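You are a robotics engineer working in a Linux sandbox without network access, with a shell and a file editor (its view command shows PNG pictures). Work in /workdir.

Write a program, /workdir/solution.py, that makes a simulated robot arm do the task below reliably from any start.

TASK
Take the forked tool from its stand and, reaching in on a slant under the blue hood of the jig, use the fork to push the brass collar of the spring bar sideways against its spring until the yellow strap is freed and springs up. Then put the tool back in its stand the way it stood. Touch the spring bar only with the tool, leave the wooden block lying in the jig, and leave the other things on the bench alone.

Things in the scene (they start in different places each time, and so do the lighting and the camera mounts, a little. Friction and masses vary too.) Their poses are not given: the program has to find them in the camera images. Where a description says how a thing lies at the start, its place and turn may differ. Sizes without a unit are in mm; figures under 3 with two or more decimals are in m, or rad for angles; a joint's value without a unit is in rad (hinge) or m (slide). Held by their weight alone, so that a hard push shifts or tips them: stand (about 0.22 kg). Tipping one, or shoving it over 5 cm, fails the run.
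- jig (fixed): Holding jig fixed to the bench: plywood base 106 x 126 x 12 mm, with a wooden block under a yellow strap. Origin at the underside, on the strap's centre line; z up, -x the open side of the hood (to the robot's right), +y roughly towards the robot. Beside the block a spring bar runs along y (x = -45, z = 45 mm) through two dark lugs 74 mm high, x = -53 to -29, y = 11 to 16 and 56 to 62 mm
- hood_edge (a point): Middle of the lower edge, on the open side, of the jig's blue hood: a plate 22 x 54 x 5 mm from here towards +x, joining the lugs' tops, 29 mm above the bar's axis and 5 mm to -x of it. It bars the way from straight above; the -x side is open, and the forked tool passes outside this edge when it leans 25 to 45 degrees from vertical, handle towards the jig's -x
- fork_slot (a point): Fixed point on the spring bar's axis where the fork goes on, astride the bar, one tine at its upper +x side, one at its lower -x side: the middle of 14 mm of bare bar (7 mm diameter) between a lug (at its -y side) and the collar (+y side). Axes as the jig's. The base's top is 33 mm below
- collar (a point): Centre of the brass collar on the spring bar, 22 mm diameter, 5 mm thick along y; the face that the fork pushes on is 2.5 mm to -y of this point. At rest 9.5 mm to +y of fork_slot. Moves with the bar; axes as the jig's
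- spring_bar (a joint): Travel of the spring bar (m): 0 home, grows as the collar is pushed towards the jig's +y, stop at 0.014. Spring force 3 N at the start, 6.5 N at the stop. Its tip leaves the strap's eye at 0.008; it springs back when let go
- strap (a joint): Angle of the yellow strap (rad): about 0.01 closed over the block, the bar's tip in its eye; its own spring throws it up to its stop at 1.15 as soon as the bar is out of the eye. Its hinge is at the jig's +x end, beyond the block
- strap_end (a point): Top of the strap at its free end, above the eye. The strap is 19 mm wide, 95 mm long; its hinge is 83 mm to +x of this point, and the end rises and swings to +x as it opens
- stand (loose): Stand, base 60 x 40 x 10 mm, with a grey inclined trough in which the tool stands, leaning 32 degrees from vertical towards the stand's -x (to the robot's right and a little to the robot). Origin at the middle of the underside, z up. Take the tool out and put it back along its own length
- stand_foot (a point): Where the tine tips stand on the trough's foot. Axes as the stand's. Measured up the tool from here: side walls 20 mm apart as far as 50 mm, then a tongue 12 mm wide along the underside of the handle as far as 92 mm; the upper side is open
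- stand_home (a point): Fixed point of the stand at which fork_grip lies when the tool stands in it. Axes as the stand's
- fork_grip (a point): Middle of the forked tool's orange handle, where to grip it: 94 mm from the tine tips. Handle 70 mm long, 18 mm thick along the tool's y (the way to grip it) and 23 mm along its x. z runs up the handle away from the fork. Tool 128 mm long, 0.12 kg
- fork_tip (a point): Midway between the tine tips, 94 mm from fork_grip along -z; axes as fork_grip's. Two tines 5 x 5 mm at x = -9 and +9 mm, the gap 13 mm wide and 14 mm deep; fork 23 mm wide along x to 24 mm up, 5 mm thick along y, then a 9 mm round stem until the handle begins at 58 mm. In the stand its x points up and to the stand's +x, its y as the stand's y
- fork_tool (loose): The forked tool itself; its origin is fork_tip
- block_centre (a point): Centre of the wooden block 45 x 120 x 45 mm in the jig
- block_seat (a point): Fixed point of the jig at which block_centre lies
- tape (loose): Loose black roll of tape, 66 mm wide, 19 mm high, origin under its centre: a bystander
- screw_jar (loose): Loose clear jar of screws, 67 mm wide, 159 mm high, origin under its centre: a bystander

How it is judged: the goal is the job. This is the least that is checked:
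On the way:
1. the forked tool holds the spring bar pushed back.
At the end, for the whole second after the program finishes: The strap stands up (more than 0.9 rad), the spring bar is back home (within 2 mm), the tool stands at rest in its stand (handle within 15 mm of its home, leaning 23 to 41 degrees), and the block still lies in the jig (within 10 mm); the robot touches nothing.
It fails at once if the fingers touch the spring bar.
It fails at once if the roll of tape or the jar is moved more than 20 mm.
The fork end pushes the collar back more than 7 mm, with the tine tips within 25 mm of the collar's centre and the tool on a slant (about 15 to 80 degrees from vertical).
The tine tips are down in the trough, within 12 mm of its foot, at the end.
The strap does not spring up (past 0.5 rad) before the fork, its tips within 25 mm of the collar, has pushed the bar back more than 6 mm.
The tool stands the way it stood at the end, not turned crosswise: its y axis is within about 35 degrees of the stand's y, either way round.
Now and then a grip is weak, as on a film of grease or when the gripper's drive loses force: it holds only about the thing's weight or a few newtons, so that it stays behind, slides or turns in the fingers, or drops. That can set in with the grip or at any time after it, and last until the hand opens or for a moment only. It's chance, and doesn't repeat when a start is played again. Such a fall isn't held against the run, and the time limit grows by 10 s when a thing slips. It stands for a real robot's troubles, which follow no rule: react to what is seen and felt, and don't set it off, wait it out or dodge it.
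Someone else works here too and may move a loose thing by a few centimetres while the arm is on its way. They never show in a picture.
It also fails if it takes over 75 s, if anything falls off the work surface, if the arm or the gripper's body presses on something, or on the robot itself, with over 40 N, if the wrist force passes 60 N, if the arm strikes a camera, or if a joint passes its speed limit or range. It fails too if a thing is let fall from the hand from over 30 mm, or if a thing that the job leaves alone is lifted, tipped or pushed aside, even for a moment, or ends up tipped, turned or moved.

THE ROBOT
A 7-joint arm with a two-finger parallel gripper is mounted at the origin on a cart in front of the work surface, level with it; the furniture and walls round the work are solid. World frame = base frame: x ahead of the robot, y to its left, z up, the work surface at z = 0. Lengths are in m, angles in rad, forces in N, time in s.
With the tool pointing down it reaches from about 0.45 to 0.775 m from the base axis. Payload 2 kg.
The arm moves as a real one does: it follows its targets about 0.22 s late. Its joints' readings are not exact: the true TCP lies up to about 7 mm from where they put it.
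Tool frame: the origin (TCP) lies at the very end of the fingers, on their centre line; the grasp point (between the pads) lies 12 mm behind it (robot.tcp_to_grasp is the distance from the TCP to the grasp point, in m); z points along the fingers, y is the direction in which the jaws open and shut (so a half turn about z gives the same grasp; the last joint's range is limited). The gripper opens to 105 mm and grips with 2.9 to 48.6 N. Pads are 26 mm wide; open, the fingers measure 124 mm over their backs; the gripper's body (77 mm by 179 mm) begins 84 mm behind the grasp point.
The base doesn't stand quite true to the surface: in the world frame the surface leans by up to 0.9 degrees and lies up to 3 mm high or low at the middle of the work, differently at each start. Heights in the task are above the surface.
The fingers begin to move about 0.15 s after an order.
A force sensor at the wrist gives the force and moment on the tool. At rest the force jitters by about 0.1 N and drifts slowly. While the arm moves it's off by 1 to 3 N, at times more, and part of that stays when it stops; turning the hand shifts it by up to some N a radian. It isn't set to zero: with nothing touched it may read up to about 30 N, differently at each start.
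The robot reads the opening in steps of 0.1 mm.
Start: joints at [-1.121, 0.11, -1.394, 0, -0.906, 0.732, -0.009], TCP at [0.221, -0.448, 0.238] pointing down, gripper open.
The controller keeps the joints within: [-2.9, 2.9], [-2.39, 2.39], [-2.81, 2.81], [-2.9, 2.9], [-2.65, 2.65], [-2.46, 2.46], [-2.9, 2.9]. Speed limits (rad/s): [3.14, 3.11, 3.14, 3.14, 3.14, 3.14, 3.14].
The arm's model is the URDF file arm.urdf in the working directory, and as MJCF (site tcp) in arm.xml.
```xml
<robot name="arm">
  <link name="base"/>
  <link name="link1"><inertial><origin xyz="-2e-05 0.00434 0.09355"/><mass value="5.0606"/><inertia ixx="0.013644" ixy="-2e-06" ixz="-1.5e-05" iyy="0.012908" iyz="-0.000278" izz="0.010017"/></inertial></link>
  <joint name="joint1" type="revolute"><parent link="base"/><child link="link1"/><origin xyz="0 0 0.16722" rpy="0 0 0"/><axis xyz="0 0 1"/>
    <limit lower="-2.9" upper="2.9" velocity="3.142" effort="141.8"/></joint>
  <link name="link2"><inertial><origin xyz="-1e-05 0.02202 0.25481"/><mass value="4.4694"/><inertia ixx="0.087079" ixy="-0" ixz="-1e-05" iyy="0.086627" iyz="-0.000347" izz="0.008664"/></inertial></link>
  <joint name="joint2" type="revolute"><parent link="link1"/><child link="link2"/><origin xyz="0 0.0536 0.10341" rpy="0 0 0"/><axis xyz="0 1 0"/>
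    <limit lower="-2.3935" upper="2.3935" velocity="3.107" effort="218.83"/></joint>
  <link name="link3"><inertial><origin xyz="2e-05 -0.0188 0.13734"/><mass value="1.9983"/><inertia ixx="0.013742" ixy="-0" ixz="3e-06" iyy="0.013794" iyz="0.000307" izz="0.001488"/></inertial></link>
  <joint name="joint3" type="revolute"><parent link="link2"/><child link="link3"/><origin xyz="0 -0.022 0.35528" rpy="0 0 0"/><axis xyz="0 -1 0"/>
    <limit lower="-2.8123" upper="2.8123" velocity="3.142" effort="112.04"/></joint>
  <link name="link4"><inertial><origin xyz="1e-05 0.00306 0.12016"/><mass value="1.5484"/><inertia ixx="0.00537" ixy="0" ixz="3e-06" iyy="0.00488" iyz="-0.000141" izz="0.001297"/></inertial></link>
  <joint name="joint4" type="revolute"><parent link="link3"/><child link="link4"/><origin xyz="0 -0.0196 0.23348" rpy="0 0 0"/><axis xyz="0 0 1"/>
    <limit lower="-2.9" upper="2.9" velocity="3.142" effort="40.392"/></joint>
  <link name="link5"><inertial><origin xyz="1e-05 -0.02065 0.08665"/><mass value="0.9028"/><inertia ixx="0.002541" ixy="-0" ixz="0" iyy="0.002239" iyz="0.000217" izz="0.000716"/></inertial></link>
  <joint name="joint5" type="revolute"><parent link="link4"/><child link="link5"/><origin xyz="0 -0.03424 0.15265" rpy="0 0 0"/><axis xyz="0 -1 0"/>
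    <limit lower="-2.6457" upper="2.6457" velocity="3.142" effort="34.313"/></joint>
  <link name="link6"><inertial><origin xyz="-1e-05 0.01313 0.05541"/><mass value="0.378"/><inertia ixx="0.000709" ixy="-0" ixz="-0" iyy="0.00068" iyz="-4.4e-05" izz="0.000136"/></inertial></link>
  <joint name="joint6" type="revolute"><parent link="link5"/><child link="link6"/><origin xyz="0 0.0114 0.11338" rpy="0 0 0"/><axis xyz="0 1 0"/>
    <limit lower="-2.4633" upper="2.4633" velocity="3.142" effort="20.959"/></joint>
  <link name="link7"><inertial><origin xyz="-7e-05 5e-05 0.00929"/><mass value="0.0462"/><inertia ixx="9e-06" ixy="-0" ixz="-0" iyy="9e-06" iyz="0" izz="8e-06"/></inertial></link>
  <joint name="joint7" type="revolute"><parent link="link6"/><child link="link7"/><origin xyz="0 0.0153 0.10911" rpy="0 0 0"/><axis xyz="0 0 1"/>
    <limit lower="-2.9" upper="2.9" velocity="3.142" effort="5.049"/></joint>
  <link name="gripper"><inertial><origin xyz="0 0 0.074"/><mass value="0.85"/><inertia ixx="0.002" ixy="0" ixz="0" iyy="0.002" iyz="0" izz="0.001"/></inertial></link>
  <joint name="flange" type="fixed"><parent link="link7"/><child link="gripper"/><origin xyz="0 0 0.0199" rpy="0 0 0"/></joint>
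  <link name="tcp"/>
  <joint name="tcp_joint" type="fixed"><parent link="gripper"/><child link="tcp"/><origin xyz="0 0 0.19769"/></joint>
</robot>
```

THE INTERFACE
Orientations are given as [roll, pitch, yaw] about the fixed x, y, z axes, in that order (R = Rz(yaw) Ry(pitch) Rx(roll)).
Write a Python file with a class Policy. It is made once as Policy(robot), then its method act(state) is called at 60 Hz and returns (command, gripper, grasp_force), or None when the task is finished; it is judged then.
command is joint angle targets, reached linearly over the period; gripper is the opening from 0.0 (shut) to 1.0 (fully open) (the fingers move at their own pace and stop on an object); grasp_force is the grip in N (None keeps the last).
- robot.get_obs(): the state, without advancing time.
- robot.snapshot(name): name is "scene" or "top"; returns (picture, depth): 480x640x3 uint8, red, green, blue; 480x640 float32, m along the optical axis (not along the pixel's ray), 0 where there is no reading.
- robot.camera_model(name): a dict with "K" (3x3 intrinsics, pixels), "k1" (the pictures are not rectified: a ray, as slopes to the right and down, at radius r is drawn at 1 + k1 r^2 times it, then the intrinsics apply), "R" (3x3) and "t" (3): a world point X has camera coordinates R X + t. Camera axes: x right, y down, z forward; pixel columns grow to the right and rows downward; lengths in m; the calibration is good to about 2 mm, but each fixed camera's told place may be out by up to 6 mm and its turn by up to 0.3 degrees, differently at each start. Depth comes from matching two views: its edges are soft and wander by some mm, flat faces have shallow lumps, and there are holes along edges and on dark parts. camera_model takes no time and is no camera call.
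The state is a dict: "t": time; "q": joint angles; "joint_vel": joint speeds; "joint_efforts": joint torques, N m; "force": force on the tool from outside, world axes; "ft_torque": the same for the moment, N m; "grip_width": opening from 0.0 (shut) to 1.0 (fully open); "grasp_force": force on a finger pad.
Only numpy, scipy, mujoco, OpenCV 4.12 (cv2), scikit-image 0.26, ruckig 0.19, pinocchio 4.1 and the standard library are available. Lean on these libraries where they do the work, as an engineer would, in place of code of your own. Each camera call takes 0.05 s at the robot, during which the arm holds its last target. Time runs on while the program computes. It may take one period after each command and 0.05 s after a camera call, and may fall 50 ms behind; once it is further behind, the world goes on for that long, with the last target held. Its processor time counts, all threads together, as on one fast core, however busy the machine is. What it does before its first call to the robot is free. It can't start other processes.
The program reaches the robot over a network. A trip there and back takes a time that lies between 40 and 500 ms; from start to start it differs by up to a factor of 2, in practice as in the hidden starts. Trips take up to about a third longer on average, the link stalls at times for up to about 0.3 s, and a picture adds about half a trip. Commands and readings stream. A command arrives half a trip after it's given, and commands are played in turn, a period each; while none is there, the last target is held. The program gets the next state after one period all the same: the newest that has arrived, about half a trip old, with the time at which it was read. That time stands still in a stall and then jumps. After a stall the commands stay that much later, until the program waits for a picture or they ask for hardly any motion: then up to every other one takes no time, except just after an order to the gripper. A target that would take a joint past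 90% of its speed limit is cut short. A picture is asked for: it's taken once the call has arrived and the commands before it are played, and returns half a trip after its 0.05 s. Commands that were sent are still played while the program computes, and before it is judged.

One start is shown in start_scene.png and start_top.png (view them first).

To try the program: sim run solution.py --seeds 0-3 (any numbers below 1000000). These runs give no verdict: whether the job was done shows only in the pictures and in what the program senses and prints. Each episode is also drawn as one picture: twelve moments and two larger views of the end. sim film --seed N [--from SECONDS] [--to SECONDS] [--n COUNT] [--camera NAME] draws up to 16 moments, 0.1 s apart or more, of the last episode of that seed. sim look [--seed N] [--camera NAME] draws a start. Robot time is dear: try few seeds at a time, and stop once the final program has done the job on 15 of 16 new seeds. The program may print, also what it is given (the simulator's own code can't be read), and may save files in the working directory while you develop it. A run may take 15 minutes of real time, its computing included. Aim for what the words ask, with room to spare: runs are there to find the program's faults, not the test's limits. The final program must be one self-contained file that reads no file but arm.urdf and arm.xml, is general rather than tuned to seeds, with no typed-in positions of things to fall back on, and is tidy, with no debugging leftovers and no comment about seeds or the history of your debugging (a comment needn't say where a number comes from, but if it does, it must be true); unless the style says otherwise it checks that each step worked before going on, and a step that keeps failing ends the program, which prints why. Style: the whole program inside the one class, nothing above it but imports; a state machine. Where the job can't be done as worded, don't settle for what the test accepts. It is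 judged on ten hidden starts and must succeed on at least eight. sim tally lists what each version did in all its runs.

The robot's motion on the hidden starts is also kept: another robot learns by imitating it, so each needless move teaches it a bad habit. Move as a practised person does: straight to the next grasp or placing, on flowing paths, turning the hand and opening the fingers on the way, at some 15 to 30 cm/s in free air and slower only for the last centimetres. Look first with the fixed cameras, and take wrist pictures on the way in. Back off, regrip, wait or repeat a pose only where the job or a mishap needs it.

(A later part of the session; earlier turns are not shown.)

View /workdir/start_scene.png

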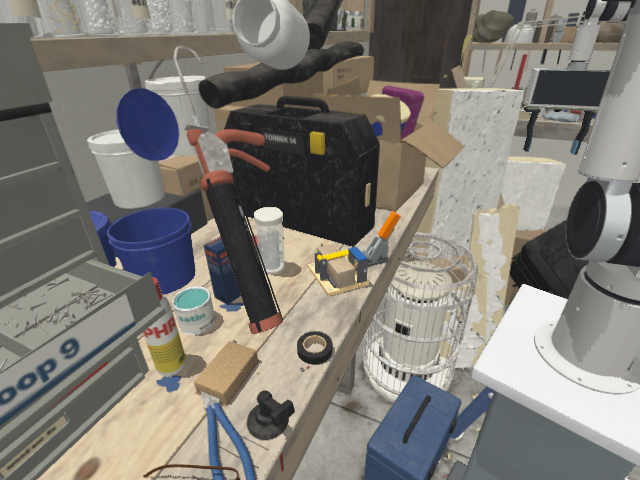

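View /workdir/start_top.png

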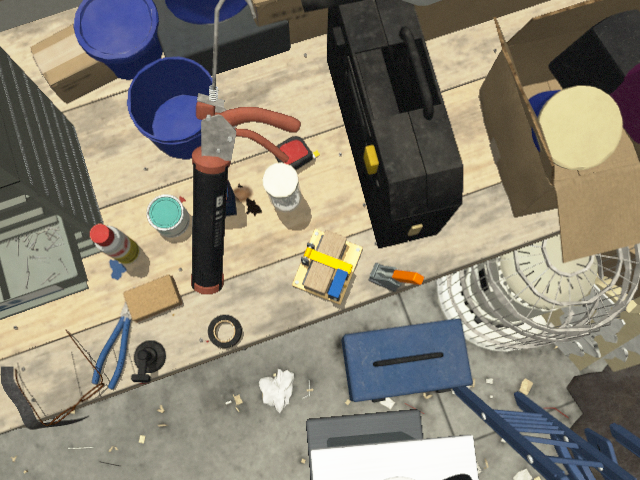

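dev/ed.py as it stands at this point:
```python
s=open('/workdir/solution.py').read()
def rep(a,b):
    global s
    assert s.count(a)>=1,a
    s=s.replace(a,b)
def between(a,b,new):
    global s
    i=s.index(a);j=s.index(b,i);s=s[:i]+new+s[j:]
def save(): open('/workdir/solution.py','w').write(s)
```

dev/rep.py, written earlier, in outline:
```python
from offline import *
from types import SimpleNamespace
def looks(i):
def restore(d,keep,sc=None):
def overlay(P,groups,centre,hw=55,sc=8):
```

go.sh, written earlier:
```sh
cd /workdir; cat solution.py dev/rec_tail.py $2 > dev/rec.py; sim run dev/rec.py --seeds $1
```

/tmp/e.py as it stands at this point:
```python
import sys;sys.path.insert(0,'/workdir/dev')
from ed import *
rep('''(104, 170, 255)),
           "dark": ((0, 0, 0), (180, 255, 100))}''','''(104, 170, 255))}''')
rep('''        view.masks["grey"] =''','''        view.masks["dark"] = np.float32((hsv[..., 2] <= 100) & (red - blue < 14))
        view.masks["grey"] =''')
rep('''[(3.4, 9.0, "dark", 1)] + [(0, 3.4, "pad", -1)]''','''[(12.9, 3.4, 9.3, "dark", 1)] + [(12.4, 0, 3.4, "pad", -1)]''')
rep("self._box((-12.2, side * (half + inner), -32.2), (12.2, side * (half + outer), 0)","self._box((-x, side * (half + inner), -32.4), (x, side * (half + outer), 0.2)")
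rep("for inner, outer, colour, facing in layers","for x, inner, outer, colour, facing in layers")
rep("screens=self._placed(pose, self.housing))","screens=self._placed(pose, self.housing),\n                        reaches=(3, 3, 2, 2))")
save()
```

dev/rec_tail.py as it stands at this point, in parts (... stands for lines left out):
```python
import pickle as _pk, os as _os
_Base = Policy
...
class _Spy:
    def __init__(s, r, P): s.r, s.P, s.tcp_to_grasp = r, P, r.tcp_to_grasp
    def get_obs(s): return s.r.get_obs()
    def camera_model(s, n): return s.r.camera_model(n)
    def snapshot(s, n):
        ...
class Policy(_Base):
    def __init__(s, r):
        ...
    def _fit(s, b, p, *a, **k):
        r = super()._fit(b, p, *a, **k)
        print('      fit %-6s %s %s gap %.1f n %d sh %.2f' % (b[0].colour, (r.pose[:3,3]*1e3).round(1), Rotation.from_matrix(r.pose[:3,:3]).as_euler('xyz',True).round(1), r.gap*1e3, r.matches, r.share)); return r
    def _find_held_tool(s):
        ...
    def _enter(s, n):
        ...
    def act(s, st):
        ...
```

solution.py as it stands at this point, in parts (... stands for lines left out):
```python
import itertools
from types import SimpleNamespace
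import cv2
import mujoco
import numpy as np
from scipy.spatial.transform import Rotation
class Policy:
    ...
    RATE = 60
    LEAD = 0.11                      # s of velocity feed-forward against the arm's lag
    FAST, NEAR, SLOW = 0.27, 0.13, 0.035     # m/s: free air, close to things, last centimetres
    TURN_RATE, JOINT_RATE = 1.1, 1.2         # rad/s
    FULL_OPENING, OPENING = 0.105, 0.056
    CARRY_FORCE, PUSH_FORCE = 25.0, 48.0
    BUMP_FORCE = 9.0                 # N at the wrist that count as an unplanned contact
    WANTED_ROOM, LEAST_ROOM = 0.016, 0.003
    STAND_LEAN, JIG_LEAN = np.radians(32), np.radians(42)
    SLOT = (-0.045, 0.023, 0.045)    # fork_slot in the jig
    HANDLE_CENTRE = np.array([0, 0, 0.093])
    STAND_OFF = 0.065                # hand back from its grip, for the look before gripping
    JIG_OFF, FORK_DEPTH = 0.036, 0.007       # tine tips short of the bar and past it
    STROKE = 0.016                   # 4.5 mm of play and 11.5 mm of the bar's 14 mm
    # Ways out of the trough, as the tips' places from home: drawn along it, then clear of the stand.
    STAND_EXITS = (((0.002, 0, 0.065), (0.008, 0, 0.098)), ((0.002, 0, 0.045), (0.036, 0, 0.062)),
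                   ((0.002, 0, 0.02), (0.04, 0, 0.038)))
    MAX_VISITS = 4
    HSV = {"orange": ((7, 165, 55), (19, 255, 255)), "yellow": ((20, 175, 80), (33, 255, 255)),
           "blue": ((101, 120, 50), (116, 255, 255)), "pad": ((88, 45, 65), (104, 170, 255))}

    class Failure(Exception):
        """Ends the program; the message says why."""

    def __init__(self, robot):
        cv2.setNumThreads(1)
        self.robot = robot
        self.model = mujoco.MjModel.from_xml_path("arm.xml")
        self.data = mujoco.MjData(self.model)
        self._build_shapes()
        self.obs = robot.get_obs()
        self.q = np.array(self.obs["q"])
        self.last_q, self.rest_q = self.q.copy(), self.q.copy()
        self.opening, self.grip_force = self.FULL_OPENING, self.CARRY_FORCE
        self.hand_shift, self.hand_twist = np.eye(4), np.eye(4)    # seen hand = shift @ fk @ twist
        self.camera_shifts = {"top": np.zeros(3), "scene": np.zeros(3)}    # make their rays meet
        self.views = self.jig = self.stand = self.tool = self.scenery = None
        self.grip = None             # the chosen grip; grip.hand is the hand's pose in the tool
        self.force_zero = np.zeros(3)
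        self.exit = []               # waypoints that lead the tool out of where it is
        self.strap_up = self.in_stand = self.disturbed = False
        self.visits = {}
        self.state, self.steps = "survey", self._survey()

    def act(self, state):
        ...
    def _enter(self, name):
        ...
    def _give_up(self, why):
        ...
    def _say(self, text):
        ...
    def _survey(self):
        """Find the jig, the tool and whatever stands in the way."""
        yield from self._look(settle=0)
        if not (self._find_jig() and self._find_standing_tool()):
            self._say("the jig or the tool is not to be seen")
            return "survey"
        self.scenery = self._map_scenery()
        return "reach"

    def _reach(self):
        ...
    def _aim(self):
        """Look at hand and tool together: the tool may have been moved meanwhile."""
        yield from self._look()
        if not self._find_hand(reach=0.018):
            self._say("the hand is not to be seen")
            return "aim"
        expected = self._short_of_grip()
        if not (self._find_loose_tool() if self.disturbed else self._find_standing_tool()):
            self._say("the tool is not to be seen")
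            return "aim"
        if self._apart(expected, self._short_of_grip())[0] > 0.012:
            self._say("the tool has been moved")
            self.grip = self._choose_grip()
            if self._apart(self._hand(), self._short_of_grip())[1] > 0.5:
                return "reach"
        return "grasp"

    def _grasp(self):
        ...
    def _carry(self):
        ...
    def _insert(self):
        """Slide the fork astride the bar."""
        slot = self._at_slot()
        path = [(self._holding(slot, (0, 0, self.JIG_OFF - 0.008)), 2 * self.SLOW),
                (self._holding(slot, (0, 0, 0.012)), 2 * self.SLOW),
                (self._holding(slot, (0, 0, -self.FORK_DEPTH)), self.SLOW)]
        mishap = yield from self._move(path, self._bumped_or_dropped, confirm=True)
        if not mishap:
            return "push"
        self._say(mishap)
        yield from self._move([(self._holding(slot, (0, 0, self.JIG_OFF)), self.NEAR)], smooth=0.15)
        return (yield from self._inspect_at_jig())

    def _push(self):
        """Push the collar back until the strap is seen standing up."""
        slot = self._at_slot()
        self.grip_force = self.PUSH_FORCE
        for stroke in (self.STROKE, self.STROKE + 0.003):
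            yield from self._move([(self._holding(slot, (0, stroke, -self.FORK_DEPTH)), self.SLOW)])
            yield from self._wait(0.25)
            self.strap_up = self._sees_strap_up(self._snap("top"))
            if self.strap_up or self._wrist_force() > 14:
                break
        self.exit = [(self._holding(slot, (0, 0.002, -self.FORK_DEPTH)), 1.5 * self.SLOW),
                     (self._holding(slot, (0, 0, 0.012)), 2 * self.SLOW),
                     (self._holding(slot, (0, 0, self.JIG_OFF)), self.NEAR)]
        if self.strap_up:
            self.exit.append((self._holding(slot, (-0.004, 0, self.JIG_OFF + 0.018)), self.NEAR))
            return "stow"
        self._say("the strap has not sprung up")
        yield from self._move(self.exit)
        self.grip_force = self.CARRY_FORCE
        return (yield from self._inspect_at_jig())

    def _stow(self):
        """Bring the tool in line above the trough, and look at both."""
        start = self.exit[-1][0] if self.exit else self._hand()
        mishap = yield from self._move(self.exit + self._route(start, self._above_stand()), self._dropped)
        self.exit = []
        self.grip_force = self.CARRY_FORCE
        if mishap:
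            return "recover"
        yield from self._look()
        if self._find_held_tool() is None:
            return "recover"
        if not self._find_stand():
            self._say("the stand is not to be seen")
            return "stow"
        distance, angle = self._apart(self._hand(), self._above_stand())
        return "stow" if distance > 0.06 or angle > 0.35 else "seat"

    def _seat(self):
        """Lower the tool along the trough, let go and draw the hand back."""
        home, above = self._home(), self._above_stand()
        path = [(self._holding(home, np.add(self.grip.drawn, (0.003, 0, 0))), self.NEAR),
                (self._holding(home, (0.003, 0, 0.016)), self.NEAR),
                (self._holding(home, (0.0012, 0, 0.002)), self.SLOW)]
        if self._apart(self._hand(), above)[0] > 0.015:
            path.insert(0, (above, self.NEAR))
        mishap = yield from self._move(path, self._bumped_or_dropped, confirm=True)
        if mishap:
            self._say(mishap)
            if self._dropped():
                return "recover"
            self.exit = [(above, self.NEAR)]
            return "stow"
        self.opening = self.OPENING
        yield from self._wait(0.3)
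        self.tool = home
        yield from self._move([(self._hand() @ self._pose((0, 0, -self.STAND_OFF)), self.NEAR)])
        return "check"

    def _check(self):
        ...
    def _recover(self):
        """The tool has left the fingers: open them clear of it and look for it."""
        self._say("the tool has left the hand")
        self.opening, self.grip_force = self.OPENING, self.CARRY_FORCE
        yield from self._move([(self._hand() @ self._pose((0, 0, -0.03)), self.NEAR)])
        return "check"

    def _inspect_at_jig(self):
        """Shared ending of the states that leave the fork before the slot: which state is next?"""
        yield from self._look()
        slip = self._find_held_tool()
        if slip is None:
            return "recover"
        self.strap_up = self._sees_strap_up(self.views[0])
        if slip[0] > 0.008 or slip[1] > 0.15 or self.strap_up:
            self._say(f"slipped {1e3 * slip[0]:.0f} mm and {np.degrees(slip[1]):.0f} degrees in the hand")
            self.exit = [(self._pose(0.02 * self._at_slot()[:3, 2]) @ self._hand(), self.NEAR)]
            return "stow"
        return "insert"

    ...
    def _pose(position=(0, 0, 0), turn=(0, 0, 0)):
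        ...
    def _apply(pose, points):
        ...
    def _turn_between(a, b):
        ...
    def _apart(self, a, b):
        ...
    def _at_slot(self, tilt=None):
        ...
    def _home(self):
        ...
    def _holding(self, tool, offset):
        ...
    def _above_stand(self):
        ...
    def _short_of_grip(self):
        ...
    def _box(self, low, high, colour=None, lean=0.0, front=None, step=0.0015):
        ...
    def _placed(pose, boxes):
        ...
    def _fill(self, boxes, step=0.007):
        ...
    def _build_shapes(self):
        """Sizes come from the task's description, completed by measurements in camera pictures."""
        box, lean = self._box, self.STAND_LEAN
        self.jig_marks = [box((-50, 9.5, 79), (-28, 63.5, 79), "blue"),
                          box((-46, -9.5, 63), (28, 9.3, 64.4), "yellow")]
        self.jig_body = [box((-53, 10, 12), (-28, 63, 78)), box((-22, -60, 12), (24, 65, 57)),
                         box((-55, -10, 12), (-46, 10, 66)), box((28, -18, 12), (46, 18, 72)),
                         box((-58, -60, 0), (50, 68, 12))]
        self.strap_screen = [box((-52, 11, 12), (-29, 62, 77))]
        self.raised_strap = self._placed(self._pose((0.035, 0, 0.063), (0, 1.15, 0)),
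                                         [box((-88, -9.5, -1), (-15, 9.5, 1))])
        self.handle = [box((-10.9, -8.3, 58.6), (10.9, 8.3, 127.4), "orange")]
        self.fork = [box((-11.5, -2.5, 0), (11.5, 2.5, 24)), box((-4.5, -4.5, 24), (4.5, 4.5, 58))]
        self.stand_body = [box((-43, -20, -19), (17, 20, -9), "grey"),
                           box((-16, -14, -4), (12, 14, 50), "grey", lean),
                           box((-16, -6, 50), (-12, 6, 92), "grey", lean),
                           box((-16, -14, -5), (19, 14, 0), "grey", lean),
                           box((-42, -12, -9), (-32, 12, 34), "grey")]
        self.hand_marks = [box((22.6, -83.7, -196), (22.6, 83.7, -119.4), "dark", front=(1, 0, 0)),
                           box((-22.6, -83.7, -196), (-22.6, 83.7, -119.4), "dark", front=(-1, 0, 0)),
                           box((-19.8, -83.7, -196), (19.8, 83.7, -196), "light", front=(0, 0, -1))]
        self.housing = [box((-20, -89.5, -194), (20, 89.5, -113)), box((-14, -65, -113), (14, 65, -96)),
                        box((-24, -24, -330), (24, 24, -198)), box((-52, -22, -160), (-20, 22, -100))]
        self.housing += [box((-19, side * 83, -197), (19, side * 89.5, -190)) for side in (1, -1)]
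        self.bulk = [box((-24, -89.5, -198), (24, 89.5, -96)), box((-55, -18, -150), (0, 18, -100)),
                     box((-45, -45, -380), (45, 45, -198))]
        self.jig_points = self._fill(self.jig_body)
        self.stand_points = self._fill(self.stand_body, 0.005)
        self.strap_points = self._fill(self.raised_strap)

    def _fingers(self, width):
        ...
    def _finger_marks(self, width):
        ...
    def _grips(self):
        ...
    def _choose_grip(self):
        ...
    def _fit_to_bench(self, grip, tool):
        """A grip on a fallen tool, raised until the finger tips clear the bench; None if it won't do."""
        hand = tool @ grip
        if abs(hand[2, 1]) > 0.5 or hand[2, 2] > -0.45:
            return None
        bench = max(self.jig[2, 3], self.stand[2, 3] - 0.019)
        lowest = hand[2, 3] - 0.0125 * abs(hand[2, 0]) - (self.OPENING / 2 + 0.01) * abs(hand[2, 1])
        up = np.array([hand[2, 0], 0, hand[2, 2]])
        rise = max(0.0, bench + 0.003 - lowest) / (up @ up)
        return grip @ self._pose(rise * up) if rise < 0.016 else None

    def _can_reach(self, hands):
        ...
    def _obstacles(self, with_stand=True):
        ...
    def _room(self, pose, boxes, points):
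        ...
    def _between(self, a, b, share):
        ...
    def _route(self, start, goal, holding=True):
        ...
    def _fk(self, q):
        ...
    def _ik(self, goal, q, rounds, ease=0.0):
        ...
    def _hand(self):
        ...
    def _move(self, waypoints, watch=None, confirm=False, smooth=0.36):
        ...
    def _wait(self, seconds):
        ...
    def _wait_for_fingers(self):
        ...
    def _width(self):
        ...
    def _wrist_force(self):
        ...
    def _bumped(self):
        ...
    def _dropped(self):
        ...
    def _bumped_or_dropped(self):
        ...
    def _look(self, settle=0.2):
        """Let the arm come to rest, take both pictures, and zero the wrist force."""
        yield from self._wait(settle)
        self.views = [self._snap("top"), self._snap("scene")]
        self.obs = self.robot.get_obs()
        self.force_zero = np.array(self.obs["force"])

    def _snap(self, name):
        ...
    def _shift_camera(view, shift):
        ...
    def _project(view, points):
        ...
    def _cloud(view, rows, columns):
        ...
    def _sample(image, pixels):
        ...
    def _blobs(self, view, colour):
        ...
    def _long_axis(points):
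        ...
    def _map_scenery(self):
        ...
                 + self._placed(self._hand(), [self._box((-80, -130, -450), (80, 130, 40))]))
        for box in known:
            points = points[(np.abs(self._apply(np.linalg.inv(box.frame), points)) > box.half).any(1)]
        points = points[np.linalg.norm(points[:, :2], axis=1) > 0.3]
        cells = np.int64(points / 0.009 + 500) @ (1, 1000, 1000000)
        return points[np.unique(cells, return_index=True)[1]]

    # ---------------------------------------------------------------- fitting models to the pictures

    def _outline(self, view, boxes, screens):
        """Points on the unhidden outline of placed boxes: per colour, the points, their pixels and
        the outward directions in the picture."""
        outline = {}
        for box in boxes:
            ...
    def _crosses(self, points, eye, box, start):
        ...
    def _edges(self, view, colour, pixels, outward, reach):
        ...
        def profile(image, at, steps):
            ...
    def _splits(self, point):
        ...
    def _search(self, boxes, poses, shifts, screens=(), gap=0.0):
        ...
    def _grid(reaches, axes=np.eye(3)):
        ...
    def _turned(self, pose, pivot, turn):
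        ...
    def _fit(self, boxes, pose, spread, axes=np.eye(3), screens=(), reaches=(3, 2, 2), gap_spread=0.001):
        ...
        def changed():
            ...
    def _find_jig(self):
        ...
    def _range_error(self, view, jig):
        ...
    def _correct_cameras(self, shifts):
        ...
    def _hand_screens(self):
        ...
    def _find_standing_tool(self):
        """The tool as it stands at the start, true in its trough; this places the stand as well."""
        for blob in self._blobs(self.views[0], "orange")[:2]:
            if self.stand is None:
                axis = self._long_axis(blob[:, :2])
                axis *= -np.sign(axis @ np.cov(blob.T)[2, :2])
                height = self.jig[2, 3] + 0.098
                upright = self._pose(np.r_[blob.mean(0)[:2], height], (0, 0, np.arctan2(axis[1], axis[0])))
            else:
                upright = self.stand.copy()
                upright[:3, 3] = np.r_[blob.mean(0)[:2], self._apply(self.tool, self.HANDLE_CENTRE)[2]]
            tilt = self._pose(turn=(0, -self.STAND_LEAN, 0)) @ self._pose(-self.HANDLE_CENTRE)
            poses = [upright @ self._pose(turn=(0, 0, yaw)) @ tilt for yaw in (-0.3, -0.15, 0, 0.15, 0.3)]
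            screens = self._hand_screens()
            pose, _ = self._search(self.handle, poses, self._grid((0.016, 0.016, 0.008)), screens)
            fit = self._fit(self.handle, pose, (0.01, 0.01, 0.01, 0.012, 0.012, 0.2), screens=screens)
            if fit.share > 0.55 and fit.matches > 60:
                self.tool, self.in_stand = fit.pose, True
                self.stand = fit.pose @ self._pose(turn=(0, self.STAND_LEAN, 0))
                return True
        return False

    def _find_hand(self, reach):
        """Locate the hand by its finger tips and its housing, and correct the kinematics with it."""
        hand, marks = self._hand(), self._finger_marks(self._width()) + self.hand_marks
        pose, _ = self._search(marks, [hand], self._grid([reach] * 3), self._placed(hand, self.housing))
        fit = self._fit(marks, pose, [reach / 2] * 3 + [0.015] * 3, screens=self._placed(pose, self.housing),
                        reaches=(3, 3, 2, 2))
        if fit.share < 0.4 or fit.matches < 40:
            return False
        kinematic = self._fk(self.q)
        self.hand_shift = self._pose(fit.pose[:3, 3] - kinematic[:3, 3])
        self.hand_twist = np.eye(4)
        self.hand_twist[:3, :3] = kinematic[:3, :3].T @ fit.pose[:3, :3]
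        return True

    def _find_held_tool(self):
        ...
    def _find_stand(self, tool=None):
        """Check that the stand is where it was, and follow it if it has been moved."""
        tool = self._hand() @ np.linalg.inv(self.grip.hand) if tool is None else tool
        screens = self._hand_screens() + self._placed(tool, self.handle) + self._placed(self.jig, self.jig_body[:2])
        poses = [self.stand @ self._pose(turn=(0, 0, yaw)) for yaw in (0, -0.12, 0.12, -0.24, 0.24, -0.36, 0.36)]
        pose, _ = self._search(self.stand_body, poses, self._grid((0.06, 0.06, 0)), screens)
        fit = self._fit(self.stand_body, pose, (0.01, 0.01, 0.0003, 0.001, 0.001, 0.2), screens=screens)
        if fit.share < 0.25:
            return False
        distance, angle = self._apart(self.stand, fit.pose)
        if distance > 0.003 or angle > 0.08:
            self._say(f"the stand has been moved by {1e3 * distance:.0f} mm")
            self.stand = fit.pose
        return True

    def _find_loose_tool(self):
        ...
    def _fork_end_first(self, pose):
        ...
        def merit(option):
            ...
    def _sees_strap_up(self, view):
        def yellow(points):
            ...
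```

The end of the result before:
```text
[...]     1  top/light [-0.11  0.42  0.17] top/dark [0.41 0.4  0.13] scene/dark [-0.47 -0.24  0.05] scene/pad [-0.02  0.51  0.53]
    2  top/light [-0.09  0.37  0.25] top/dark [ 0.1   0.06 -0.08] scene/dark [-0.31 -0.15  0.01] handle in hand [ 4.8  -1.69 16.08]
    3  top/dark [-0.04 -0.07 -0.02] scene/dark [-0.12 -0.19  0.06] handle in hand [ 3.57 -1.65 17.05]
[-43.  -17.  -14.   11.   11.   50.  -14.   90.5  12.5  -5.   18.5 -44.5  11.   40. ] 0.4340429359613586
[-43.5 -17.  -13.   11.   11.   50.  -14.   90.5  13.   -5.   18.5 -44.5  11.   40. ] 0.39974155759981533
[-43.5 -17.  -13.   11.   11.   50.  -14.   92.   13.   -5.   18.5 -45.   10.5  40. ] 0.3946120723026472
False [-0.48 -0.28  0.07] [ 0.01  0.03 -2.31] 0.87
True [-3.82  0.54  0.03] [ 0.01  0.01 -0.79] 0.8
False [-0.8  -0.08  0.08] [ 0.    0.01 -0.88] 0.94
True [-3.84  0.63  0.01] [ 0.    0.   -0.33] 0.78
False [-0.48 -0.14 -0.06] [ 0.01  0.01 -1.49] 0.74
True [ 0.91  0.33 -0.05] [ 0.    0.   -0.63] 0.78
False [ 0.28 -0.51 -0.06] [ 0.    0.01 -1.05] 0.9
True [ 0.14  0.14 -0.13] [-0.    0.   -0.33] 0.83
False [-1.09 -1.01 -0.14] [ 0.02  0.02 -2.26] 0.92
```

```bash
cd /workdir; cat > /tmp/e.py <<'E'
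import sys;sys.path.insert(0,'/workdir/dev')
from ed import *
between("        self.stand_body = ","        self.hand_marks",'''        self.stand_body = [box((-43.5, -20, -17), (16.5, 20, -7), "grey"),
                           box((-13.5, -11.5, -4), (11, 11.5, 50), "grey", lean),
                           box((-14, -6, 50), (-12, 6, 92), "grey", lean),
                           box((-13, -13, -5), (18.5, 13, 0), "grey", lean),
                           box((-44.5, -11, -9), (-25, 11, 40), "grey")]
''')
rep("self.stand[2, 3] - 0.019","self.stand[2, 3] - 0.017");rep("self.jig[2, 3] + 0.098","self.jig[2, 3] + 0.097")
rep("    STROKE = 0.016                   # 4.5 mm of play and 11.5 mm of the bar's 14 mm","    STROKE = 0.018                   # 4.5 mm of play, 11 mm of travel, 2.5 mm that arm and grip give")
rep("MAX_VISITS = 4","MAX_VISITS = 5")
rep("            if self.strap_up or self._wrist_force() > 14:\n","            self.obs = self.robot.get_obs()\n            if self.strap_up or not 2.5 < self._wrist_force() < 14:    # else held, but not far enough\n")
rep('''        self._say("the strap has not sprung up")
        yield from self._move(self.exit)
        self.grip_force = self.CARRY_FORCE
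        return (yield from self._inspect_at_jig())
''','''        self._say(f"the strap has not sprung up at {self._wrist_force():.1f} N")
        yield from self._move(self.exit)
        return (yield from self._inspect_at_jig(regrip=True))
''')
between("    def _inspect_at_jig","    # ------",'''    def _inspect_at_jig(self, regrip=False):
        """Shared ending of the states that leave the fork before the slot: which state is next?"""
        yield from self._look()
        slip = self._find_held_tool()
        if slip is None:
            return "recover"
        self.strap_up = self._sees_strap_up(self.views[0])
        if slip[0] > 0.008 or slip[1] > 0.12 or self.obs["grasp_force"] < 0.4 * self.CARRY_FORCE:
            self._say(f"weak grip: {self.obs['grasp_force']:.0f} N, slid {1e3 * slip[0]:.0f} mm, "
                      f"turned {np.degrees(slip[1]):.0f} degrees")
        elif not (regrip or self.strap_up):
            return "insert"
        self.exit = [(self._pose(0.02 * self._at_slot()[:3, 2]) @ self._hand(), self.NEAR)]
        return "stow"

''')
rep('''        if distance > 0.003 or angle > 0.08:
            self._say(f"the stand has been moved by {1e3 * distance:.0f} mm")
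            self.stand = fit.pose
''','''        if distance > 0.005:
            self._say(f"the stand has been moved by {1e3 * distance:.0f} mm")
        if angle < 0.07:             # the tool standing in it showed its turn more exactly
            fit.pose[:3, :3] = self.stand[:3, :3]
        self.stand = fit.pose
''')
rep("if abs(hand[2, 1]) > 0.5 or hand[2, 2] > -0.45:","if abs(hand[2, 1]) > 0.7 or hand[2, 2] > -0.45:")
rep('''        mishap = yield from self._move(path, self._bumped_or_dropped, confirm=True)
        if mishap:
            self._say(mishap)
            if self._dropped()''','''        if self._room(path[-1][0], self.bulk, self.scenery) < 0 or not self._can_reach([path[-1][0]]):
            raise self.Failure("there is no room to put the tool back as it is held")
        mishap = yield from self._move(path, self._bumped_or_dropped, confirm=True)
        if mishap:
            self._say(mishap)
            if self._dropped()''')
# jar
rep("self.views = self.jig = self.stand = self.tool = self.scenery = None","self.views = self.jig = self.stand = self.tool = self.jar = self.scenery = None")
rep("        self.scenery = self._map_scenery()\n","        self.scenery = self._map_scenery()\n        self._follow_jar()\n")
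rep('''        if self._apart(expected, self._short_of_grip())[0] > 0.012:
            self._say("the tool has been moved")
''','''        if self._follow_jar() or self._apart(expected, self._short_of_grip())[0] > 0.012:
            self._say("things have been moved")
''')
rep('''        if not self._find_stand():
''','''        self._follow_jar()
        if not self._find_stand():
''')
rep('''    # ---------------------------------------------------------------- fitting''','''    def _follow_jar(self):
        """Find the jar by its white lid. If it has been moved, move its part of the scenery and say so."""
        top = self.views[0]
        rows, columns = np.nonzero((top.masks["white"] * top.depth)[::2, ::2])
        points = self._cloud(top, 2 * rows, 2 * columns)
        on_lid = np.abs(points[:, 2] - self.jig[2, 3] - 0.159) < 0.01
        on_lid &= np.linalg.norm(points[:, :2] - self.jig[:2, 3], axis=1) < 0.3
        mask = np.zeros((240, 320), np.uint8)
        mask[rows[on_lid], columns[on_lid]] = 1
        _, labels, stats, _ = cv2.connectedComponentsWithStats(mask)
        lids = [i for i, (_, _, width, height, area) in enumerate(stats) if 14 < min(width, height)
                and max(width, height) < 23 and area > 0.6 * width * height]
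        if len(lids) != 1:
            return False
        before, now = self.jar, points[labels[rows, columns] == lids[0]].mean(0)
        moved = before is not None and 0.008 < np.linalg.norm(now - before) < 0.1
        if moved:
            near = (np.linalg.norm((self.scenery - before)[:, :2], axis=1) < 0.045) & (self.scenery[:, 2] < before[2] + 0.02)
            self.scenery[near, :2] += (now - before)[:2]
        if moved or before is None:
            self.jar = now
        return moved

    # ---------------------------------------------------------------- fitting''')
rep('''(104, 170, 255))}''','''(104, 170, 255)),
           "white": ((0, 0, 110), (180, 75, 255))}''')
save()
E
python3 /tmp/e.py; cat > /tmp/j.py <<'E'
import sys;sys.path.insert(0,'/workdir/dev')
from rep import *
for i in range(6):
    L,_,sc=looks(i);o=[]
    for d,k in L[:4]:
        P=restore(d,k,sc)
        if P.jig is None:P._find_jig()
        t=time.time();P._follow_jar();o.append(None if P.jar is None else P.jar*1e3)
    print(o,time.time()-t)
E
python3 /tmp/j.py; sed -i "s/print('      fit/if r.share < .75 or b[0].colour in ('blue',) or s.state not in ('survey','aim','carry'): print('      fit/; s/return r$/return r/" dev/rec_tail.py; sed -i "s/r.matches, r.share)); return r/r.matches, r.share))\n        return r/" dev/rec_tail.py; bash dev/go.sh 4,5,7,9,12,20,21,27 2>&1 | grep -v drawn
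```

```text
[array([647.84, 162.52, 156.37]), None, array([647.38, 162.92, 157.68]), array([647.85, 163.27, 157.24])] 0.006864070892333984
[None, array([658.75,  75.41, 158.55]), None, None] 0.0076830387115478516
[None, None, array([647.32, 114.11, 141.72]), None] 0.010387182235717773
[array([647.69, 162.57, 156.28]), array([647.48, 163.12, 157.4 ]), array([645.63, 163.63, 157.16]), array([645.56, 163.65, 157.22])] 0.006602764129638672
[array([608.79, 182.29, 152.73]), array([609.49, 180.43, 152.59]), array([609.14, 180.73, 153.34]), array([610.81, 181.2 , 152.66])] 0.011921405792236328
[array([597.39, 162.28, 162.52]), array([596.27, 162.26, 162.7 ]), array([597.49, 162.91, 162.39]), array([596.47, 161.26, 161.53])] 0.009079217910766602
seed 4: ran (21.33 s, 0.99 s of it while the program computed)
  peaks (forces smoothed over 0.04 s; joint_speed as a share of its limit): {'wrist_N': 6.0, 'joint_speed': 0.18}
  printed:
          fit blue   [478.8 220.6   6.1] [ 0.3  0.2 76.5] gap -0.4 n 327 sh 0.90
          fit blue   [478.9 220.    5.9] [ 0.5  0.3 76.3] gap -0.0 n 326 sh 0.90
      0.9 -> reach   (max dF in survey 0.0)
      0.9 s reach: grip across 23 mm, with 42 mm of room
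      3.5 -> aim   (max dF in reach 3.3)
          fit dark   [438.5  16.9 170.2] [147.3  12.9 156.7] gap 1.3 n 411 sh 0.73
      4.8 -> grasp   (max dF in aim 2.5)
      6.7 -> carry   (max dF in grasp 3.2)
          held (np.float64(1.3), np.float64(0.5)) tip in hand [27.5 -0.4 97.6] shift [-8.1  2.4  4.9] [-0.1  0.4 -0.9]
      9.5 -> insert   (max dF in carry 3.3)
     11.0 -> push   (max dF in insert 1.9)
     12.5 -> stow   (max dF in push 5.7)
          fit dark   [457.4  -0.5 199.5] [148.3  12.7 155.3] gap 1.2 n 172 sh 0.62
          fit orange [468.2  51.3 113.7] [  0.9 -30.8  73.2] gap 2.0 n 120 sh 0.97
          held (np.float64(2.1), np.float64(1.3)) tip in hand [30.4  1.3 96.1] shift [-9.5  3.2  3.9] [ 0.4  0.5 -0.5]
          fit grey   [486.1  90.5  25.5] [-0.7  0.8 72.9] gap 1.3 n 257 sh 0.84
     15.4 -> seat   (max dF in stow 6.5)
     18.4 -> check   (max dF in seat 2.8)
          fit orange [488.3  86.8  23.9] [ -3.1 -28.5  73.8] gap 0.7 n 198 sh 0.97
          fit grey   [486.2  90.6  25.4] [-0.7  0.8 72. ] gap 1.7 n 186 sh 0.86
     19.6 -> done   (max dF in check 2.9)
     19.6 s done: the strap is up and the tool is back in its stand
    saved 6
seed 5: ran (27.45 s, 1.3 s of it while the program computed)
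  peaks (forces smoothed over 0.04 s; joint_speed as a share of its limit): {'wrist_N': 9.74, 'joint_speed': 0.37}
  printed:
          fit blue   [574.1 201.8  -4.4] [ 0.   0.1 76.2] gap 4.6 n 173 sh 0.78
          fit blue   [573.6 201.3  -4.3] [ 0.2  0.1 76.5] gap -0.4 n 261 sh 0.72
      1.0 -> reach   (max dF in survey 0.0)
      1.0 s reach: grip across 23 mm, with 27 mm of room
      3.6 -> aim   (max dF in reach 3.8)
          fit dark   [408.2  35.9 151.3] [144.4  25.2 134.9] gap -3.1 n 853 sh 0.65
      4.7 -> grasp   (max dF in aim 3.0)
      6.5 -> carry   (max dF in grasp 2.4)
          fit dark   [525.9  67.9 145.4] [133.8  21.1 145.2] gap -1.5 n 509 sh 0.62
          held (np.float64(5.4), np.float64(4.9)) tip in hand [46.9 -4.  87.9] shift [-2.7  0.4  1.8] [0.2 0.2 1. ]
      9.3 -> insert   (max dF in carry 3.0)
     10.7 s insert: bumped into something
          fit dark   [524.7  77.9 144.4] [135.6  18.4 150. ] gap 0.1 n 372 sh 0.61
          fit orange [536.5 138.6  67.2] [ -1.4 -41.5  77.1] gap -0.5 n 95 sh 0.79
          held (np.float64(1.5), np.float64(1.5)) tip in hand [43.6 -5.  88.7] shift [-3.8  1.7  1.8] [0.2 0.6 0.3]
     12.2 -> insert   (max dF in insert 14.6)
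     13.7 -> push   (max dF in insert 14.6)
     15.3 -> stow   (max dF in push 6.3)
          fit dark   [433.6  10.8 185.6] [146.1  20.8 138.3] gap -1.2 n 630 sh 0.65
          fit orange [456.8  53.4  98.5] [ -1.8 -31.3  61.7] gap 0.1 n 69 sh 0.75
          held (np.float64(2.0), np.float64(0.9)) tip in hand [41.2 -4.  90.6] shift [-4.4  1.1 -1.6] [0.6 0.2 0.2]
          fit grey   [475.1  93.4  15.2] [-0.5  0.2 60.8] gap -0.9 n 207 sh 0.69
     18.2 -> seat   (max dF in stow 6.3)
     19.3 s seat: bumped into something
     19.3 -> stow   (max dF in seat 1.5)
          fit dark   [431.2  12.6 189.8] [146.   19.6 139.4] gap -1.9 n 528 sh 0.55
          fit orange [450.   58.  104.6] [  0.2 -31.7  62.2] gap 0.2 n 67 sh 0.74
          fit orange [449.6  58.7 104.9] [  0.4 -31.7  62.2] gap 0.0 n 70 sh 0.78
          fit orange [449.6  58.6 104.9] [  0.4 -31.7  62.2] gap 0.0 n 68 sh 0.76
          held (np.float64(2.3), np.float64(0.9)) tip in hand [43.5 -3.  88.1] shift [-4.6  3.7 -1. ] [ 0.6  0.4 -0.1]
          fit grey   [470.   99.   15.3] [-0.5  0.1 58.4] gap 0.0 n 194 sh 0.63
     21.5 s stow: the stand has been moved by 8 mm
     21.5 -> seat   (max dF in stow 16.3)
     24.5 -> check   (max dF in seat 1.9)
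          fit orange [467.9 102.5  16.5] [  1.9 -31.5  61.4] gap -2.1 n 168 sh 0.79
          fit grey   [470.3 100.4  15.5] [-0.5  0.  55.7] gap -0.7 n 166 sh 0.70
     25.8 -> done   (max dF in check 1.2)
     25.8 s done: the strap is up and the tool is back in its stand
    saved 9
seed 7: ran (19.97 s, 0.83 s of it while the program computed)
  peaks (forces smoothed over 0.04 s; joint_speed as a share of its limit): {'wrist_N': 6.17, 'joint_speed': 0.18}
  printed:
          fit blue   [598.2 184.2  -4.7] [ 0.1 -0.1 63.1] gap -0.5 n 328 sh 0.92
          fit blue   [598.1 184.6  -4.9] [ 0.2 -0.1 63.1] gap 0.1 n 328 sh 0.93
      0.7 -> reach   (max dF in survey 0.0)
      0.7 s reach: grip across 23 mm, with 21 mm of room
      3.1 -> aim   (max dF in reach 3.3)
      4.2 -> grasp   (max dF in aim 2.1)
      5.9 -> carry   (max dF in grasp 1.7)
          held (np.float64(0.6), np.float64(1.0)) tip in hand [27.6 -0.2 97.4] shift [-2.4  0.2 -5.2] [0.2 0.1 0.2]
      8.5 -> insert   (max dF in carry 2.6)
     10.0 -> push   (max dF in insert 1.9)
     11.7 -> stow   (max dF in push 5.4)
          fit dark   [440.9 -20.9 183.4] [147.3  12.4 148.8] gap 0.6 n 525 sh 0.90
          fit orange [460.5  28.4  98. ] [ -0.1 -31.8  66.8] gap 0.8 n 123 sh 0.98
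          held (np.float64(1.7), np.float64(0.6)) tip in hand [26.8  0.  96.9] shift [-4.1  3.6 -6.7] [ 0.1  0.8 -0. ]
          fit grey   [482.6  66.5  11.3] [-1.   0.2 64.7] gap -0.1 n 253 sh 0.85
     14.4 -> seat   (max dF in stow 6.2)
     17.3 -> check   (max dF in seat 2.6)
          fit orange [483.5  63.   10.3] [ -2.6 -30.1  66.7] gap -0.3 n 195 sh 0.94
          fit grey   [482.7  66.7  11.4] [-1.   0.2 64.5] gap 0.0 n 203 sh 0.95
     18.4 -> done   (max dF in check 2.2)
     18.4 s done: the strap is up and the tool is back in its stand
    saved 8
seed 9: ran (19.99 s, 1.12 s of it while the program computed)
  peaks (forces smoothed over 0.04 s; joint_speed as a share of its limit): {'wrist_N': 7.07, 'joint_speed': 0.33}
  printed:
          fit blue   [569.9  82.1  -5.9] [ 0.1  0.3 62.9] gap -1.5 n 322 sh 0.91
          fit blue   [569.7  82.   -6.3] [ 0.3  0.5 62.9] gap 0.3 n 329 sh 0.92
      0.9 -> reach   (max dF in survey 0.0)
      0.9 s reach: grip across 23 mm, with 36 mm of room
      3.1 -> aim   (max dF in reach 4.0)
          fit dark   [417.  -80.1 146.4] [147.5  13.2 128.7] gap 1.1 n 584 sh 0.75
      4.2 -> grasp   (max dF in aim 1.6)
      5.8 -> carry   (max dF in grasp 1.7)
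          held (np.float64(1.6), np.float64(1.7)) tip in hand [26.3 -1.1 98.3] shift [ 1.8 -0.5 -3.6] [-0.1 -0.2 -0.2]
      8.4 -> insert   (max dF in carry 5.9)
     10.0 -> push   (max dF in insert 1.8)
     11.5 -> stow   (max dF in push 6.7)
          fit dark   [418.4 -98.1 184.7] [148.   11.2 129.9] gap -0.4 n 500 sh 0.89
          fit orange [452.6 -58.7  99. ] [  0.1 -31.3  46.8] gap 0.3 n 99 sh 0.95
          held (np.float64(2.1), np.float64(0.0)) tip in hand [24.8  0.  97.2] shift [-0.2  3.3 -6.8] [ 0.1  0.7 -0.5]
          fit grey   [485.5 -31.   13. ] [-0.6  0.4 47.1] gap 0.5 n 252 sh 0.84
     14.4 -> seat   (max dF in stow 6.8)
     17.4 -> check   (max dF in seat 2.2)
          fit orange [484.6 -31.9  11.8] [ -1.3 -29.5  46.7] gap 0.5 n 202 sh 1.00
          fit grey   [485.9 -31.   13.1] [-0.5  0.5 44.3] gap 1.2 n 202 sh 0.89
     18.3 -> done   (max dF in check 3.4)
     18.3 s done: the strap is up and the tool is back in its stand
    saved 7
seed 12: ran (22.57 s, 1.21 s of it while the program computed)
  peaks (forces smoothed over 0.04 s; joint_speed as a share of its limit): {'wrist_N': 7.11, 'joint_speed': 0.38}
  printed:
          fit blue   [482.1 214.1   1.3] [-0.1  0.1 68.7] gap 1.0 n 327 sh 0.90
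          fit blue   [482.2 213.9   1.2] [-0.1  0.2 68.7] gap 0.0 n 326 sh 0.90
      0.7 -> reach   (max dF in survey 0.0)
      0.7 s reach: grip across 23 mm, with 22 mm of room
      4.0 -> aim   (max dF in reach 3.1)
          fit dark   [508.8  52.  151.9] [138.6  37.3 128. ] gap 0.8 n 729 sh 0.61
      4.9 -> grasp   (max dF in aim 1.5)
      6.8 -> carry   (max dF in grasp 2.5)
          fit dark   [417.7  90.2 150.1] [128.9  31.8 125.3] gap 0.3 n 592 sh 0.60
          held (np.float64(3.1), np.float64(1.4)) tip in hand [77.3 -0.  73.3] shift [-6.  -1.6 -1.7] [ 1.3 -0.2  0.7]
      9.7 -> insert   (max dF in carry 3.7)
     11.3 -> push   (max dF in insert 1.5)
     12.7 -> stow   (max dF in push 6.1)
          fit dark   [566.2  69.  169.1] [139.2  37.1 130.8] gap 1.2 n 557 sh 0.53
          fit orange [582.1 123.3  79.7] [ -0.5 -31.2  68.5] gap 1.3 n 118 sh 0.83
          held (np.float64(2.2), np.float64(1.0)) tip in hand [78.4  1.4 70.9] shift [-9.1 -4.8  0.8] [ 1.5 -0.3  0.7]
          fit grey   [580.3 103.9  22.4] [-1.2  0.5 67.2] gap -0.2 n 123 sh 0.64
     15.8 s stow: the stand has been moved by 8 mm
     15.8 -> seat   (max dF in stow 6.2)
     19.8 -> check   (max dF in seat 8.5)
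          fit orange [587.  105.1  28.9] [ -3.3 -33.9  69.4] gap -0.1 n 190 sh 0.78
          fit grey   [581.9 106.7  22.5] [-1.2  0.5 67.3] gap -0.1 n 159 sh 0.68
     20.8 -> done   (max dF in check 1.6)
     20.8 s done: the strap is up and the tool is back in its stand
    saved 10
seed 20: ran (25.28 s, 1.27 s of it while the program computed)
  peaks (forces smoothed over 0.04 s; joint_speed as a share of its limit): {'wrist_N': 5.75, 'joint_speed': 0.25}
  printed:
          fit blue   [478.9 163.7  -0.1] [-0.3  0.2 74.8] gap 0.1 n 259 sh 0.72
          fit blue   [479.3 163.3  -0.5] [-0.6  0.5 74.8] gap -0.0 n 261 sh 0.72
      1.0 -> reach   (max dF in survey 0.0)
      1.0 s reach: grip across 23 mm, with 48 mm of room
      3.4 -> aim   (max dF in reach 2.8)
      4.6 -> grasp   (max dF in aim 2.4)
      6.4 -> carry   (max dF in grasp 1.9)
      7.4 -> recover   (max dF in carry 2.6)
      7.4 s recover: the tool has left the hand
      7.9 -> check   (max dF in recover 2.6)
          fit orange [495.5  48.1  19.9] [ -5.6 -31.8  67.5] gap 0.1 n 222 sh 0.96
          fit grey   [495.8  47.   20.1] [-1.  -0.  64.8] gap 0.9 n 159 sh 0.83
      9.1 s check: grip across 23 mm, with 48 mm of room
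      9.1 -> grasp   (max dF in check 1.3)
     11.1 -> carry   (max dF in grasp 2.8)
          held (np.float64(0.9), np.float64(0.4)) tip in hand [29.4 -0.4 97. ] shift [-4.4 -5.1  0.5] [-0.2  0.4 -0.6]
     13.7 -> insert   (max dF in carry 4.3)
     15.2 -> push   (max dF in insert 2.1)
     16.9 -> stow   (max dF in push 5.5)
          fit dark   [454.3 -42.4 192.1] [147.1  13.8 148.3] gap -0.4 n 570 sh 0.93
          fit orange [474.4   7.1 106. ] [ -1.  -31.8  67.1] gap 0.7 n 108 sh 0.95
          held (np.float64(0.4), np.float64(0.1)) tip in hand [29.2 -0.1 97. ] shift [-6.3 -4.3 -0.9] [-0.   0.6 -0.6]
          fit grey   [493.3  47.6  20. ] [-1.  -0.1 62.2] gap 0.6 n 217 sh 0.79
     19.6 -> seat   (max dF in stow 6.3)
     22.5 -> check   (max dF in seat 2.5)
          fit orange [494.6  47.4  19.7] [ -2.1 -31.7  63.3] gap 0.4 n 201 sh 0.99
          fit grey   [493.2  47.4  20. ] [-1.  -0.1 61.9] gap 1.0 n 166 sh 0.78
     23.6 -> done   (max dF in check 3.3)
     23.6 s done: the strap is up and the tool is back in its stand
    saved 11
seed 21: ran (34.71 s, 2.09 s of it while the program computed)
  peaks (forces smoothed over 0.04 s; joint_speed as a share of its limit): {'wrist_N': 27.6, 'joint_speed': 0.37}
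  printed:
          fit blue   [614.2 117.    1.7] [ 0.1 -0.  52.6] gap -0.4 n 119 sh 0.59
          fit blue   [614.1 117.6   1.9] [ 0.2 -0.  52.7] gap -0.9 n 194 sh 0.55
          fit orange [492.1  32.3  18.2] [ -0.1 -31.9  63. ] gap -0.2 n 168 sh 0.69
      0.6 -> reach   (max dF in survey 0.0)
      0.6 s reach: grip across 23 mm, with 18 mm of room
      3.0 -> aim   (max dF in reach 2.8)
          fit dark   [434.  -40.7 160.7] [146.8  12.1 145. ] gap 0.0 n 572 sh 0.71
          fit orange [493.3  32.2  18.9] [  0.  -31.7  60. ] gap -0.3 n 162 sh 0.73
      4.0 -> grasp   (max dF in aim 3.4)
      5.7 -> carry   (max dF in grasp 2.7)
          fit dark   [513.5  22.9 149.4] [137.1  10.6 132.4] gap 0.0 n 425 sh 0.64
          fit orange [549.9  76.   77.5] [ -1.3 -42.   52.1] gap -0.0 n 75 sh 0.66
          fit orange [546.1  81.9  82.4] [ -2.8 -41.9  52.1] gap 0.3 n 104 sh 0.70
          fit orange [544.3  83.5  82.3] [ -1.2 -41.9  52.1] gap 0.1 n 103 sh 0.70
          held (np.float64(14.2), np.float64(1.9)) tip in hand [35.9  4.7 88.3] shift [-8.7 -0.4  4.8] [-0.3  0.8  0.7]
      8.2 s carry: weak grip: 24 N, slid 14 mm, turned 2 degrees
      8.2 -> stow   (max dF in carry 4.9)
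          fit dark   [457.6 -60.2 183.1] [147.6  11.4 143.7] gap 0.2 n 499 sh 0.86
          fit orange [473.6  -7.7 100.1] [  0.1 -31.5  60.8] gap -0.4 n 92 sh 0.65
          fit orange [473.6  -8.4  99.5] [  0.4 -31.5  60.8] gap -0.2 n 93 sh 0.67
          fit orange [473.6  -9.2  99. ] [  0.7 -31.5  60.8] gap -0.1 n 94 sh 0.69
          held (np.float64(8.2), np.float64(1.0)) tip in hand [33.5  0.3 93.8] shift [-8.1 -0.1  3.8] [-0.3  0.9 -0.1]
          fit grey   [487.   31.1  19.1] [ 0.   0.3 60. ] gap 0.3 n 208 sh 0.64
     10.2 s stow: the stand has been moved by 6 mm
     10.2 -> seat   (max dF in stow 7.0)
     11.2 s seat: bumped into something
     11.2 -> stow   (max dF in seat 8.7)
          fit dark   [446.3 -58.6 189.6] [147.4  11.6 142.5] gap 0.5 n 467 sh 0.82
          fit orange [468.5 -11.4 106.3] [ -1.9 -31.7  59.9] gap -0.0 n 93 sh 0.74
          fit orange [465.4  -7.  108.3] [ -1.3 -31.7  59.9] gap 0.1 n 95 sh 0.71
          fit orange [465.7  -6.6 108.6] [ -1.6 -31.7  59.9] gap 0.0 n 96 sh 0.71
          held (np.float64(4.1), np.float64(2.0)) tip in hand [32.1  3.7 92.6] shift [-8.5 -0.7  2.7] [-0.3  1.3 -0. ]
          fit grey   [497.   54.9  19.2] [-0.1  0.3 48.3] gap 0.2 n 170 sh 0.57
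     13.1 s stow: the stand has been moved by 26 mm
     13.1 -> seat   (max dF in stow 26.9)
     14.5 s seat: bumped into something
     14.5 -> stow   (max dF in seat 8.7)
          fit dark   [438.9 -25.6 187.9] [147.8  10.8 132. ] gap 0.2 n 561 sh 0.79
          fit orange [455.   28.4 108. ] [  6.4 -31.3  48.7] gap -0.1 n 93 sh 0.68
          fit orange [453.9  28.3 107.5] [  7.8 -31.4  48.7] gap -0.0 n 96 sh 0.72
          fit orange [453.5  28.4 107.4] [  8.2 -31.3  48.7] gap 0.0 n 97 sh 0.73
          held (np.float64(3.4), np.float64(8.7)) tip in hand [44.9  0.6 87.2] shift [-9.5  0.7  3.1] [-0.1  0.9 -0.3]
          fit grey   [479.5  57.9  19.3] [-0.   0.3 57.4] gap 0.1 n 192 sh 0.64
     16.4 s stow: the stand has been moved by 18 mm
     16.4 -> seat   (max dF in stow 30.3)
     18.1 s seat: bumped into something
     18.1 -> stow   (max dF in seat 8.7)
          fit dark   [437.5 -28.8 188.3] [146.   16.9 136.1] gap -0.4 n 626 sh 0.82
          fit orange [455.4  20.7 106.8] [  0.1 -32.1  57.1] gap -0.0 n 78 sh 0.75
          held (np.float64(1.5), np.float64(0.6)) tip in hand [44.3 -0.2 86.4] shift [-8.6  1.3  2.1] [-0.4  1.5  0. ]
          fit grey   [476.2  53.9  19.5] [-0.   0.3 56.5] gap 0.7 n 195 sh 0.58
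     20.1 s stow: the stand has been moved by 5 mm
     20.1 -> seat   (max dF in stow 30.3)
     21.3 s seat: bumped into something
     21.3 -> stow   (max dF in seat 8.7)
          fit dark   [434.6 -32.8 188.6] [146.5  17.  136.5] gap -0.1 n 622 sh 0.81
          fit orange [452.1  15.9 106.7] [  0.4 -31.7  57.4] gap -0.0 n 76 sh 0.75
          fit orange [455.1  12.3 105.2] [ -1.2 -31.7  57.4] gap -0.0 n 72 sh 0.72
          fit orange [456.   11.4 105. ] [ -1.8 -31.7  57.4] gap -0.0 n 72 sh 0.75
          held (np.float64(1.0), np.float64(0.3)) tip in hand [43.9 -0.5 86.4] shift [-8.7  1.3  1.6] [-0.4  1.6  0. ]
          fit grey   [474.2  52.5  19.8] [-0.   0.3 56.3] gap 0.6 n 200 sh 0.60
     23.3 -> seat   (max dF in stow 30.3)
     27.5 -> check   (max dF in seat 8.7)
          fit orange [482.4  39.7  16.7] [ -3.1 -28.3  57.3] gap 0.1 n 149 sh 0.71
          fit grey   [474.3  52.2  19.9] [-0.1  0.3 55.3] gap 0.5 n 169 sh 0.70
     28.4 s check: the tool is not in its stand
     28.4 -> reach   (max dF in check 1.8)
     28.4 s reach: grip across 18 mm, with 24 mm of room
     30.4 -> aim   (max dF in reach 2.8)
          fit dark   [436.6 -12.8 152.1] [177.3 -27.3  56.4] gap 1.5 n 542 sh 0.53
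          fit orange [481.3  42.   16.8] [ -1.1 -29.7  58. ] gap 0.1 n 166 sh 0.68
          fit grey   [474.2  52.   20. ] [-0.1  0.3 55.3] gap 0.7 n 173 sh 0.66
     31.4 -> grasp   (max dF in aim 3.4)
     33.2 -> stow   (max dF in grasp 8.2)
     33.2 s grasp: giving up: 'stow' has been tried 5 times without success
    saved 13
seed 27: ran (23.64 s, 1.33 s of it while the program computed)
  peaks (forces smoothed over 0.04 s; joint_speed as a share of its limit): {'wrist_N': 6.29, 'joint_speed': 0.38}
  printed:
          fit blue   [499.1 185.6  -8.7] [-0.2 -0.  75.6] gap 1.1 n 326 sh 0.90
          fit blue   [498.9 186.   -8.9] [-0.2 -0.1 75.8] gap 0.1 n 329 sh 0.91
      0.9 -> reach   (max dF in survey 0.0)
      0.9 s reach: grip across 23 mm, with 16 mm of room
      4.1 -> aim   (max dF in reach 3.4)
          fit dark   [529.6  37.7 131.8] [142.2  31.2 124. ] gap -0.9 n 882 sh 0.68
      5.4 -> grasp   (max dF in aim 1.9)
      7.2 -> carry   (max dF in grasp 1.7)
          fit dark   [452.   60.8 143. ] [130.6  27.  139.1] gap -1.4 n 630 sh 0.67
          held (np.float64(2.4), np.float64(0.1)) tip in hand [68.2 -1.7 81. ] shift [ 3.6 -0.1 -8.4] [-0.1 -0.3 -0. ]
     10.8 -> insert   (max dF in carry 2.9)
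     12.4 -> push   (max dF in insert 1.6)
     14.0 -> stow   (max dF in push 6.3)
          fit dark   [580.6  50.3 153.7] [142.   31.6 124. ] gap -0.1 n 697 sh 0.64
          fit orange [606.7  99.2  62.1] [ -0.2 -31.6  56.4] gap 0.3 n 99 sh 1.00
          held (np.float64(1.3), np.float64(0.9)) tip in hand [70.1 -1.1 80.9] shift [ 0.4 -7.7 -9.4] [ 0.6 -0.8  0.1]
          fit grey   [598.1  89.4  10.7] [-0.8 -0.1 57. ] gap -0.0 n 96 sh 0.61
     18.1 s stow: the stand has been moved by 7 mm
     18.1 -> seat   (max dF in stow 7.5)
     20.9 -> check   (max dF in seat 2.3)
          fit orange [597.   90.7  10.7] [ -1.7 -32.   57.5] gap -0.6 n 197 sh 0.90
          fit grey   [598.6  89.9  10.7] [-0.8 -0.1 57.5] gap -0.8 n 135 sh 0.74
     22.0 -> done   (max dF in check 2.1)
     22.0 s done: the strap is up and the tool is back in its stand
    saved 12
8 run
```

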